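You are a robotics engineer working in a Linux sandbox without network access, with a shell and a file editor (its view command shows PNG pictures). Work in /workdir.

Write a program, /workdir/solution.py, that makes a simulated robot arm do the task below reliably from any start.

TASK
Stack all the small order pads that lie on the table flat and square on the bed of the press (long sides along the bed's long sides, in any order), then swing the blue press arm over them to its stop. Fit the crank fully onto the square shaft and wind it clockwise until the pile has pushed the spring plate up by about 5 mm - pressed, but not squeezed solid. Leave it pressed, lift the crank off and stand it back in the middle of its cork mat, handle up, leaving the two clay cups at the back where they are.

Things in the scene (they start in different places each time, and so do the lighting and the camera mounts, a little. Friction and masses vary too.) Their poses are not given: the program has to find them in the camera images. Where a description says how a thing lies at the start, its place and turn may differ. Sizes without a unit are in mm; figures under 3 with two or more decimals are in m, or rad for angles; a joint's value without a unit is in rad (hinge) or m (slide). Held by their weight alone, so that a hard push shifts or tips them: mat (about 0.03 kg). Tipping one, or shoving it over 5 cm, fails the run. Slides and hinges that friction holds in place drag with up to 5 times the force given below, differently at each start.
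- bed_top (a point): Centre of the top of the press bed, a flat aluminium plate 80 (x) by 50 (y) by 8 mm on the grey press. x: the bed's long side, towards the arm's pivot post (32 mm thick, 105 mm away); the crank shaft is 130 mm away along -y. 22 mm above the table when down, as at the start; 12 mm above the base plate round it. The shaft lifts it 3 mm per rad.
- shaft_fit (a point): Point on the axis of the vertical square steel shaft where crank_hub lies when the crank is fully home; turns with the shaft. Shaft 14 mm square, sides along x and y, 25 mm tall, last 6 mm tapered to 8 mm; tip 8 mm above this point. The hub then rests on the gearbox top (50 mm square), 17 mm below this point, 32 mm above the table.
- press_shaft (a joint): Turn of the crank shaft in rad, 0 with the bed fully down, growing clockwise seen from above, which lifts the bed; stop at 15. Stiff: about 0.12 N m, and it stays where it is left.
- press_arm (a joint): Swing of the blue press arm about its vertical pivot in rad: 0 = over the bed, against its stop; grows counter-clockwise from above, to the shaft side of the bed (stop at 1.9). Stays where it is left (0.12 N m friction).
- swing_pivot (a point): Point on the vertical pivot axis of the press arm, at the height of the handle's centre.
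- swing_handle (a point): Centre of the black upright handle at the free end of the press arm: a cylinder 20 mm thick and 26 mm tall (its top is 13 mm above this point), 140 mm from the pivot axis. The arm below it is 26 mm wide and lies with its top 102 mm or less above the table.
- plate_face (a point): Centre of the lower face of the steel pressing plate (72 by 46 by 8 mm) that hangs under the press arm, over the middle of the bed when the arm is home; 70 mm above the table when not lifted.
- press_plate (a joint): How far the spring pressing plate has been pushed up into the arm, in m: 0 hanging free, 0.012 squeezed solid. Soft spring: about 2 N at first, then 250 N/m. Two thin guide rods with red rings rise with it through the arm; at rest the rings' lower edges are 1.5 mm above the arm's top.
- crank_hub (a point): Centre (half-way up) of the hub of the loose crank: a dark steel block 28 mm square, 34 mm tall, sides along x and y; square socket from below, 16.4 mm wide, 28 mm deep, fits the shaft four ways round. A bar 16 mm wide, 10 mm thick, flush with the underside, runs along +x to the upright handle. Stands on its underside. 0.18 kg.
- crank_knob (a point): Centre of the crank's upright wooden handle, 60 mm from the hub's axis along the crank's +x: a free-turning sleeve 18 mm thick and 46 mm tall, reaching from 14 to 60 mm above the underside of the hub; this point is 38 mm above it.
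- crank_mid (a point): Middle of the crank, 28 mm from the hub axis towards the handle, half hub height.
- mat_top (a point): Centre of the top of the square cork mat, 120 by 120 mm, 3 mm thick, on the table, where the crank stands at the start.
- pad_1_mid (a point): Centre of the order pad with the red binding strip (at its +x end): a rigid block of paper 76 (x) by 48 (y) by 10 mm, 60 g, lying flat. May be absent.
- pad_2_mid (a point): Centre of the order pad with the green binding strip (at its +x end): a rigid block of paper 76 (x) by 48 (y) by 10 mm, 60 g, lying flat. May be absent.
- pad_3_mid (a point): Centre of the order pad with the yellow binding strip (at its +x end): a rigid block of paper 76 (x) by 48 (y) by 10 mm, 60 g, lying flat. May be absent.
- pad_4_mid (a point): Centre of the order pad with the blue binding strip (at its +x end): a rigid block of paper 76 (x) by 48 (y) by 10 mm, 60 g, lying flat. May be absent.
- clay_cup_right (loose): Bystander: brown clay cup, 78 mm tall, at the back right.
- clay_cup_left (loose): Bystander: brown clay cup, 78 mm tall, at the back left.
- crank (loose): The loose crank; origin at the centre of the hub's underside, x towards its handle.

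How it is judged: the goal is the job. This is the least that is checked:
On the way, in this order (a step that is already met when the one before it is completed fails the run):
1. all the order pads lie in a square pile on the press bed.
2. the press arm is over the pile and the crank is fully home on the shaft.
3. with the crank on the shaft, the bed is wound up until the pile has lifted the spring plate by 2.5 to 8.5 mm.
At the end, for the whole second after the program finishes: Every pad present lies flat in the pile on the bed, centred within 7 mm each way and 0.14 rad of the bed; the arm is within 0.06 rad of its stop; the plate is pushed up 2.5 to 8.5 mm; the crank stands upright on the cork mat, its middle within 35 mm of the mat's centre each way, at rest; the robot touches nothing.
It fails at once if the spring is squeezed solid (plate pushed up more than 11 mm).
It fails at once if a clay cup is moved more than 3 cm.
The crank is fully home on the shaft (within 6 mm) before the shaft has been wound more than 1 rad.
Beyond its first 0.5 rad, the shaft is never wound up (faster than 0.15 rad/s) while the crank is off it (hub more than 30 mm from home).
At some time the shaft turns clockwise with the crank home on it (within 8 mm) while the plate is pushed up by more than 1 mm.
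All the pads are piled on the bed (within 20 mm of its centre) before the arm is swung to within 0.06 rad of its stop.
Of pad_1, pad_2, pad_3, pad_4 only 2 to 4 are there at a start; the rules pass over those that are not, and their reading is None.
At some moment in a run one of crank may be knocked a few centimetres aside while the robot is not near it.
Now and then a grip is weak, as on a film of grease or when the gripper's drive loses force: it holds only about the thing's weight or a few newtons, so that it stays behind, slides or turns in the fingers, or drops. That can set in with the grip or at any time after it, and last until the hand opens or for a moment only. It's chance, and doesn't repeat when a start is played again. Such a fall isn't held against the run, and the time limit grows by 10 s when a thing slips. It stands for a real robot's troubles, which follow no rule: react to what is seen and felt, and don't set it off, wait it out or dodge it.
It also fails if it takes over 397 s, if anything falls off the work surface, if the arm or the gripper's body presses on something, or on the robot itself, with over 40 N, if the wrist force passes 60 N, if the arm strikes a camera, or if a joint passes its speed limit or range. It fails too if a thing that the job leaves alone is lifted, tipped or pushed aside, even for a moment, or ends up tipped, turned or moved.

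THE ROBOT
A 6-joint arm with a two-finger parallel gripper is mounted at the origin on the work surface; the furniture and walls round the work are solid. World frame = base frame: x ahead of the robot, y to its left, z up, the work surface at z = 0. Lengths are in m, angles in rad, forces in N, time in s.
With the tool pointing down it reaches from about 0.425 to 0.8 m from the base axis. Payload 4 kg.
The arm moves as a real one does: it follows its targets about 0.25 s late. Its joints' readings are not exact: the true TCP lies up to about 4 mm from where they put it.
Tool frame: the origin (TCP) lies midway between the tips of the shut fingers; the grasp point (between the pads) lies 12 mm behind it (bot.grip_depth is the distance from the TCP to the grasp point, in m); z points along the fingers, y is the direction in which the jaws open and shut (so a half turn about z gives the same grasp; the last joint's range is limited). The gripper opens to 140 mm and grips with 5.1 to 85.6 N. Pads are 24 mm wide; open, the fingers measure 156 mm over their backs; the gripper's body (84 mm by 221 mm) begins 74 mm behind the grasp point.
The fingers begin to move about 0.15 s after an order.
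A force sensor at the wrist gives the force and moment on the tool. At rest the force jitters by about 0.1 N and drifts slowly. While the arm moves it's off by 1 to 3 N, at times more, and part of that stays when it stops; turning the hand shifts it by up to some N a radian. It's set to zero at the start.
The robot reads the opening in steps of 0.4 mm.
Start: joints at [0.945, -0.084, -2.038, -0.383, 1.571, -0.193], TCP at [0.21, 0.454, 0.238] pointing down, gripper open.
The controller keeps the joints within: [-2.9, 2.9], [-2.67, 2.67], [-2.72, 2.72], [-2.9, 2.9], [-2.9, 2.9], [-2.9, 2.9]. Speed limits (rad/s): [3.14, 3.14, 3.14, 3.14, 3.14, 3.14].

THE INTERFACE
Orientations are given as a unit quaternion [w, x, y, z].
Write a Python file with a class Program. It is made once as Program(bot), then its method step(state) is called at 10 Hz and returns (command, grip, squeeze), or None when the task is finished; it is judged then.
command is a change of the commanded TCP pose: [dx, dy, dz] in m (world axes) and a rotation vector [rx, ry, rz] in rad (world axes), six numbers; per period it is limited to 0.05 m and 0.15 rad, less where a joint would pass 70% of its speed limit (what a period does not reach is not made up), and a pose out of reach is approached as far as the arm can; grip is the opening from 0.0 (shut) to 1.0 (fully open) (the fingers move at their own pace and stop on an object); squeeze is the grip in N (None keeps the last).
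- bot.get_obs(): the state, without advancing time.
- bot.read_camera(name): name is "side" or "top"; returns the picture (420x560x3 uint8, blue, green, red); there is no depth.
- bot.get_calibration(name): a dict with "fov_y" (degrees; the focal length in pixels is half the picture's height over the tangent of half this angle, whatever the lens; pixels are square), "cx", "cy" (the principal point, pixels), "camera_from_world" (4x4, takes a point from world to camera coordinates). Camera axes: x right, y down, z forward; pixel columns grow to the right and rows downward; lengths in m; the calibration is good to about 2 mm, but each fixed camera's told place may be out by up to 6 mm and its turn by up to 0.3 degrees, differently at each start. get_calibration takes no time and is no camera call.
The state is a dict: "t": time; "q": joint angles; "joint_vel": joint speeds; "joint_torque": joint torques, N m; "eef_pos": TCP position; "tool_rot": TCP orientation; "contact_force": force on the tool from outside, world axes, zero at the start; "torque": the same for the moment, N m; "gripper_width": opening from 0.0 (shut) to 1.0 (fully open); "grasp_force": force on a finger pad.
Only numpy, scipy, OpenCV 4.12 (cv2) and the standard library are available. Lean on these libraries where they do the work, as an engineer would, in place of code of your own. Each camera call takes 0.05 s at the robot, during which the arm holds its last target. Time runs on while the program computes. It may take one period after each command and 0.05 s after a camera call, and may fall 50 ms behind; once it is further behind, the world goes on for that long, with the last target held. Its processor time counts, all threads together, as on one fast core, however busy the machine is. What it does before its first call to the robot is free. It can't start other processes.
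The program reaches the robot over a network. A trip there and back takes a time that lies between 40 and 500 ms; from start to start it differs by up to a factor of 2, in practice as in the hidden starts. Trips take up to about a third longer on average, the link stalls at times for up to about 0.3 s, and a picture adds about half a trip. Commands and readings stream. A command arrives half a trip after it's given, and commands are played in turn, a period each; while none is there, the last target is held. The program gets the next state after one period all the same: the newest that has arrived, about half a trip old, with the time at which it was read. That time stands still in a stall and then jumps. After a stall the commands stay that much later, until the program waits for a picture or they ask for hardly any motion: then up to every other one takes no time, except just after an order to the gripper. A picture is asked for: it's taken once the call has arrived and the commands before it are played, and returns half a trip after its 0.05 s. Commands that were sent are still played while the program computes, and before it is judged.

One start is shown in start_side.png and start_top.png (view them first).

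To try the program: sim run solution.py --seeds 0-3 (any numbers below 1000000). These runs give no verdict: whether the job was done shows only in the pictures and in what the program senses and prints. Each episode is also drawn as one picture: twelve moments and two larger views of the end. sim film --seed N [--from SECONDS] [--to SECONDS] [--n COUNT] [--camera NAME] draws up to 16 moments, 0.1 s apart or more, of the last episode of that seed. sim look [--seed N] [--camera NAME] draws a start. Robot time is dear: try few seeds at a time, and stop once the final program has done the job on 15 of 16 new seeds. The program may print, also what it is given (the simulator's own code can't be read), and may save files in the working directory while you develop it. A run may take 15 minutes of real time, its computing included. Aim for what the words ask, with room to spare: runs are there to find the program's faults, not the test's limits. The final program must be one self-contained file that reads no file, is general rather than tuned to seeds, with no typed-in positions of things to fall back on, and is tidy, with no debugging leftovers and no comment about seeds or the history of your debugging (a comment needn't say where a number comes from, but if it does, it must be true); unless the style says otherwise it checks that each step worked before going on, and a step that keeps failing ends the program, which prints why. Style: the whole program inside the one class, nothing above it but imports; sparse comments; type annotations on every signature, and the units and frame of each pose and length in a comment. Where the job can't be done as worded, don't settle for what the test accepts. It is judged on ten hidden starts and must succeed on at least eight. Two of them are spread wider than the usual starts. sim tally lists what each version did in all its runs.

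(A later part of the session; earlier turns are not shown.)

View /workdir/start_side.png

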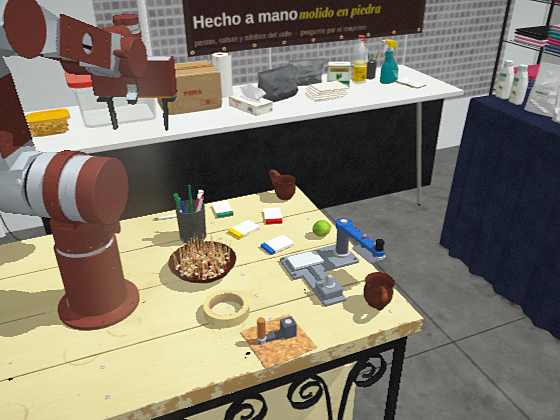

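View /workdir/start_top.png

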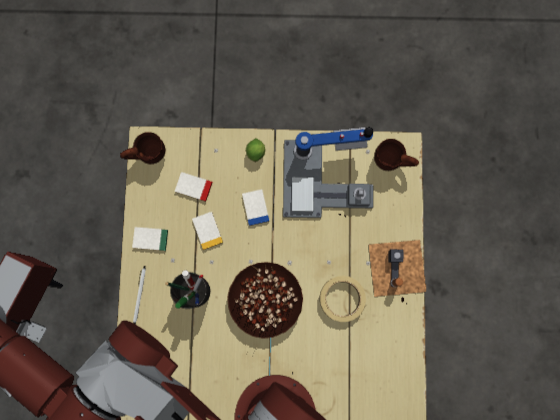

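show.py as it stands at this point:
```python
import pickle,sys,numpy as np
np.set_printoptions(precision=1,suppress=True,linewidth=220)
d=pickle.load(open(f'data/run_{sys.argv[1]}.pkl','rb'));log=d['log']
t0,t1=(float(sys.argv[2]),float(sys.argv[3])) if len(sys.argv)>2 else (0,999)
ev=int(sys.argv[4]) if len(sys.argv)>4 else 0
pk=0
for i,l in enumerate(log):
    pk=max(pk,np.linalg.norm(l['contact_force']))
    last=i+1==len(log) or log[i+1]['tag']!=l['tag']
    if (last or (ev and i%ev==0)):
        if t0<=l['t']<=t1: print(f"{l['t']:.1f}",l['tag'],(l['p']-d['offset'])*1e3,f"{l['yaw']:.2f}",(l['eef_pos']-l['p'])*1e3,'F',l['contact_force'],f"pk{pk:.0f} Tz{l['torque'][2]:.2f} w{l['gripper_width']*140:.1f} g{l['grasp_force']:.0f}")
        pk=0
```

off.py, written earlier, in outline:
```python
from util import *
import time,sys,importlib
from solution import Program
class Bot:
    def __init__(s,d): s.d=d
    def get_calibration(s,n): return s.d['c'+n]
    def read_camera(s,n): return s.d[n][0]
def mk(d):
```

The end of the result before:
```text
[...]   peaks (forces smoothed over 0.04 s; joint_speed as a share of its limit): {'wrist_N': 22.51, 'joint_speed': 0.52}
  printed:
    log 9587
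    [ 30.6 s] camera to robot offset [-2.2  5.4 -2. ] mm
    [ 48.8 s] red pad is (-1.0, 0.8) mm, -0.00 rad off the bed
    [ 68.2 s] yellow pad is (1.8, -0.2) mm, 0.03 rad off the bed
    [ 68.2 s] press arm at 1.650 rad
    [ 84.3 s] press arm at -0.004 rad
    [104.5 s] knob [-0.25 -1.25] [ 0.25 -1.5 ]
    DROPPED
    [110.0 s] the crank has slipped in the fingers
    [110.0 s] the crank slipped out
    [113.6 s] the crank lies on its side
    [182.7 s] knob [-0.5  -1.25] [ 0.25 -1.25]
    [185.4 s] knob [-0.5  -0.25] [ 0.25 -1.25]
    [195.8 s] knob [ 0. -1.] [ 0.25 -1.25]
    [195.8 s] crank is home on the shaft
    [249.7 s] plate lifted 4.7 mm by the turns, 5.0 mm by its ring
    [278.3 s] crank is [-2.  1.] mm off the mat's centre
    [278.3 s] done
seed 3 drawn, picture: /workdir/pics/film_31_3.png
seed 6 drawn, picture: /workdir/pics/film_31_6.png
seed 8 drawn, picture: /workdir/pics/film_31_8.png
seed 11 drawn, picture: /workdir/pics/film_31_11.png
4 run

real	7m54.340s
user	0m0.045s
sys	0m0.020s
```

```bash
cd /workdir; python3 show.py 0133 98 106 | grep -v mean_; python3 show.py 0133 119 124 | grep -v mean_;python3 show.py 0133 135 157 | grep -v mean_; python3 show.py 7342 104 166 | grep -v mean_;  python3 - <<'E'
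from off import *
rows=[]
for n,idx in(('0133',(3,4,5,6)),('7342',(3,4,5,6))):
  d=pickle.load(open(f'data/run_{n}.pkl','rb'));P=d['pics'];T=[i for i,q in enumerate(P) if q[1]=='top']
  a=[];b=[]
  for i in idx:
    im=P[T[i]][2];p=mk(dict(d,top=[im],side=[im]));p.press=d['press'];p.mat=p.find_mat();cr=p.find_crank(.003);print(P[T[i]][0],cr)
    big=cv2.resize(im,None,fx=3,fy=3,interpolation=cv2.INTER_CUBIC)
    if cr is not None: poly(p,big,cr,(.014,.014),.037,(0,255,0));poly(p,big,p.compose(cr,(.06,0,0)),(.009,.009),.063,(0,255,0))
    a.append(big[540:960,900:1350]);b.append(cv2.resize(P[T[i]+1][2][260:380,220:370],None,fx=3,fy=3,interpolation=cv2.INTER_CUBIC))
  rows+=[np.hstack(a),np.hstack(b)]
cv2.imwrite('pics/a.png',np.vstack(rows))
E
```

View /workdir/pics/a.png

```text
99.3 press_pile/fit_crank/pick_crank/hover/hover/glide [ 350.3 -276.6  145. ] -1.09 [22.2 19.4  0.1] F [-0.5  3.2  0.2] pk3 Tz-0.02 w52.0 g0
100.0 press_pile/fit_crank/pick_crank/hover/hover/settle [ 350.3 -276.6  145. ] -1.09 [0.8 0.7 0.1] F [ 1.   3.4 -0.5] pk4 Tz-0.01 w52.0 g0
101.7 press_pile/fit_crank/pick_crank/move_z/glide [ 350.3 -276.6   19. ] -1.09 [ 0.8 -1.  90.7] F [ 0.4  3.  -0.1] pk4 Tz-0.00 w52.0 g0
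102.8 press_pile/fit_crank/pick_crank/move_z/settle [ 350.3 -276.6   19. ] -1.09 [ 0.2 -0.4  0.5] F [ 0.5  3.1 -0.1] pk4 Tz0.01 w52.0 g0
103.6 press_pile/fit_crank/pick_crank/grasp/grasp/close [ 350.3 -276.6   19. ] -1.09 [-0.1 -0.1  0. ] F [ 0.5  3.1 -0.2] pk3 Tz0.00 w33.1 g0
103.8 press_pile/fit_crank/pick_crank/grasp/grasp/close/wait [ 350.3 -276.6   19. ] -1.09 [ 0. -0.  0.] F [ 0.8  3.1 -0.3] pk3 Tz-0.02 w27.9 g8
104.6 press_pile/fit_crank/pick_crank/grasp/grasp/open [ 350.3 -276.6   19. ] -1.09 [0.1 0.  0. ] F [ 0.7  3.1 -0.2] pk3 Tz0.01 w49.1 g0
105.4 press_pile/fit_crank/survey/rise/glide [ 350.3 -276.6  145. ] -1.09 [  -0.7    0.9 -120.9] F [-0.4  3.1 -2. ] pk4 Tz-0.00 w52.0 g0
119.6 press_pile/fit_crank/pick_crank/move_z/glide [ 349.2 -277.1   93. ] -1.08 [ -0.4   0.6 -66.5] F [ 0.3  2.8 -2.8] pk4 Tz-0.02 w27.9 g16
120.7 press_pile/fit_crank/pick_crank/move_z/settle [ 349.2 -277.1   93. ] -1.08 [-0.2  0.4 -0.6] F [ 0.5  3.2 -2.1] pk4 Tz-0.00 w27.9 g16
123.6 press_pile/fit_crank/hover/hover/glide [ 365.5 -271.5   93. ] 1.64 [-3.2 -1.6  0.6] F [-0.1  0.4 -2.1] pk4 Tz0.02 w27.9 g16
138.2 press_pile/fit_crank/pick_crank/hover/hover/glide [ 419.2 -169.7  145. ] 1.63 [ 38.  114.3  16.8] F [ 1.2 -0.9 -0.6] pk3 Tz0.01 w52.0 g0
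139.1 press_pile/fit_crank/pick_crank/hover/hover/settle [ 419.2 -169.7  145. ] 1.63 [0.7 0.9 0.5] F [ 1.2 -0.9 -0.4] pk2 Tz0.03 w52.0 g0
140.6 press_pile/fit_crank/pick_crank/feel_down/move_z/glide [ 419.2 -169.7   45. ] 1.63 [ 0.7 -0.4 86. ] F [ 1.  -1.   0.1] pk2 Tz0.01 w52.0 g0
141.7 press_pile/fit_crank/pick_crank/feel_down/move_z/settle [ 419.2 -169.7   45. ] 1.63 [ 0.3 -0.2  0.5] F [ 1.2 -0.8 -0.2] pk2 Tz0.03 w52.0 g0
152.4 press_pile/fit_crank/pick_crank/feel_down/lower [ 419.2 -169.7   31.9] 1.63 [ 0. -0.  0.] F [-1.7  0.4  3.4] pk4 Tz0.08 w52.0 g2
153.1 press_pile/fit_crank/pick_crank/feel_down/lower/wait [ 419.2 -169.7   31.9] 1.63 [ 0.2 -0.1 -0.1] F [-8.5  3.6 12.6] pk19 Tz0.25 w52.0 g6
153.4 press_pile/fit_crank/pick_crank/feel_down/move_z/glide [ 419.2 -169.7   32.8] 1.63 [ 0.1 -0.1 -1. ] F [-5.   1.9  8.3] pk12 Tz0.17 w52.0 g4
154.0 press_pile/fit_crank/pick_crank/feel_down/move_z/settle [ 419.2 -169.7   32.8] 1.63 [-0.1  0.1 -0.8] F [ 0.9 -0.9 -0.3] pk9 Tz0.04 w52.0 g0
154.9 press_pile/fit_crank/pick_crank/grasp/grasp/close [ 419.2 -169.7   32.8] 1.63 [ 1.  -1.   1.2] F [-2.7  5.7 14.1] pk15 Tz0.01 w12.3 g7
155.1 press_pile/fit_crank/pick_crank/grasp/grasp/close/wait [ 419.2 -169.7   32.8] 1.63 [ 0.4 -1.6  1.2] F [-3.  -1.1  9.4] pk12 Tz0.03 w0.4 g5
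156.0 press_pile/fit_crank/pick_crank/grasp/grasp/open [ 419.2 -169.7   32.8] 1.63 [ 0.3 -0.3  0.5] F [ 0.9 -1.2 -0.4] pk10 Tz0.02 w45.4 g0
156.7 press_pile/fit_crank/survey/rise/glide [ 419.2 -169.7  145. ] 1.63 [  -0.7    0.5 -111.1] F [ 1.  -0.6 -1.2] pk2 Tz0.02 w52.0 g0
104.4 press_pile/fit_crank/pick_crank/move_z/settle [ 332.1 -232.3   93. ] 0.11 [-0.   0.1 -1. ] F [-0.4  0.  -1.9] pk3 Tz0.00 w27.9 g16
105.9 press_pile/fit_crank/hover/hover/glide [ 341.2 -261.4   93. ] 1.46 [-3.6 12.8  0.4] F [-0.2 -0.  -2.5] pk3 Tz0.01 w27.9 g16
106.6 press_pile/fit_crank/hover/hover/settle [ 341.2 -261.4   93. ] 1.46 [-0.   0.3  0.3] F [ 0.1 -0.1 -2. ] pk2 Tz0.01 w27.9 g16
108.7 press_pile/fit_crank/set_crank_down/hover/hover/glide [ 292.4 -265.6   93. ] 0.09 [19.8  1.  -0.2] F [-0.2  0.  -1.3] pk3 Tz-0.01 w27.9 g16
109.3 press_pile/fit_crank/set_crank_down/hover/hover/settle [ 292.4 -265.6   93. ] 0.09 [ 1.4 -0.1 -0. ] F [-0.8  0.2 -2.6] pk3 Tz-0.00 w27.9 g16
110.1 press_pile/fit_crank/set_crank_down/move_z/glide [ 292.4 -265.6   63.7] 0.09 [ 0.3 -0.4 26.7] F [-0.5  0.1 -2. ] pk2 Tz-0.00 w27.9 g16
112.0 press_pile/fit_crank/set_crank_down/move_z/settle [ 292.4 -265.6   63.7] 0.09 [ 1.7 -1.1  1.6] F [0.5 2.9 7. ] pk8 Tz-0.06 w27.9 g16
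115.3 press_pile/fit_crank/set_crank_down [ 340.  -261.6   22. ] 0.09 [-2.9 -0.3  5.7] F [-1.9  0.1  1.2] pk8 Tz0.03 w27.9 g16
116.9 press_pile/fit_crank/set_crank_down/settle [ 340.  -261.6   22. ] 0.09 [ 1.3 -1.4  1.7] F [-4.9  3.  13.9] pk15 Tz-0.04 w27.9 g16
147.2 press_pile/fit_crank/set_crank_down/lower [ 340.  -261.6   21.7] 0.09 [ 1.6 -1.6  2. ] F [-5.3  3.9 16.1] pk17 Tz-0.06 w27.9 g16
148.0 press_pile/fit_crank/set_crank_down/open [ 340.  -261.6   21.7] 0.09 [ 1.1 -0.3  0.6] F [-0.8  0.   1.2] pk17 Tz-0.01 w48.3 g0
148.8 press_pile/fit_crank/survey/rise/glide [ 340.  -261.6  145. ] 0.09 [  -0.8    1.  -116.6] F [-1.1  0.  -0.3] pk1 Tz0.00 w52.0 g0
152.0 press_pile/fit_crank/survey/glide [201.7 449.1 232.7] 1.14 [ 97.1 -71.  -13. ] F [0.3 1.6 2.5] pk3 Tz-0.00 w52.0 g0
152.5 press_pile/fit_crank/survey/settle [201.7 449.1 232.7] 1.14 [ 17.  -10.8  -3.1] F [-1.6 -0.5 -0.5] pk2 Tz0.00 w52.0 g0
157.4 press_pile/fit_crank/pick_crank/hover/hover/glide [ 336.6 -264.8  145. ] 0.10 [54.  71.8 11.5] F [-1.4  0.3  0.7] pk2 Tz0.00 w52.0 g0
158.0 press_pile/fit_crank/pick_crank/hover/hover/settle [ 336.6 -264.8  145. ] 0.10 [3.3 3.2 1. ] F [-0.7  0.1  0.3] pk2 Tz0.01 w52.0 g0
159.9 press_pile/fit_crank/pick_crank/move_z/glide [ 336.6 -264.8   19. ] 0.10 [ 1.1 -1.2 80.5] F [-0.5  0.3  0.1] pk2 Tz0.01 w52.0 g0
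161.0 press_pile/fit_crank/pick_crank/move_z/settle [ 336.6 -264.8   19. ] 0.10 [ 0.2 -0.3  0.4] F [-0.8  0.3  0.4] pk2 Tz0.00 w52.0 g0
161.7 press_pile/fit_crank/pick_crank/grasp/grasp/close [ 336.6 -264.8   19. ] 0.10 [-0.1 -0.1  0. ] F [-0.7  0.2  0.4] pk1 Tz0.01 w36.4 g0
161.9 press_pile/fit_crank/pick_crank/grasp/grasp/close/wait [ 336.6 -264.8   19. ] 0.10 [-0.1 -0.  -0. ] F [-0.6  0.5  0.5] pk1 Tz0.01 w27.9 g16
162.8 press_pile/fit_crank/pick_crank/move_z/glide [ 336.6 -264.8   93. ] 0.10 [ -0.3   0.3 -60.9] F [-1.3  0.1 -2.3] pk3 Tz0.01 w27.9 g16
164.0 press_pile/fit_crank/pick_crank/move_z/settle [ 336.6 -264.8   93. ] 0.10 [-0.1  0.3 -0.6] F [-0.9  0.2 -2.1] pk3 Tz0.01 w27.9 g16
165.5 press_pile/fit_crank/hover/hover/glide [ 341.2 -261.4   93. ] 1.46 [-2.6 -2.5  0.7] F [-0.2  0.1 -1.2] pk3 Tz0.01 w27.9 g16
86.2667 [ 0.35  -0.277  2.049]
109.2333 [ 0.349 -0.277  2.058]
134.0333 [ 0.419 -0.17  -1.512]
160.0417 [ 0.424 -0.167 -1.546]
81.1 [ 0.332 -0.232 -3.029]
152.6 [ 0.337 -0.265 -3.046]
204.8417 [ 0.486 -0.165 -1.408]
233.0667 [ 0.486 -0.165 -0.187]
```

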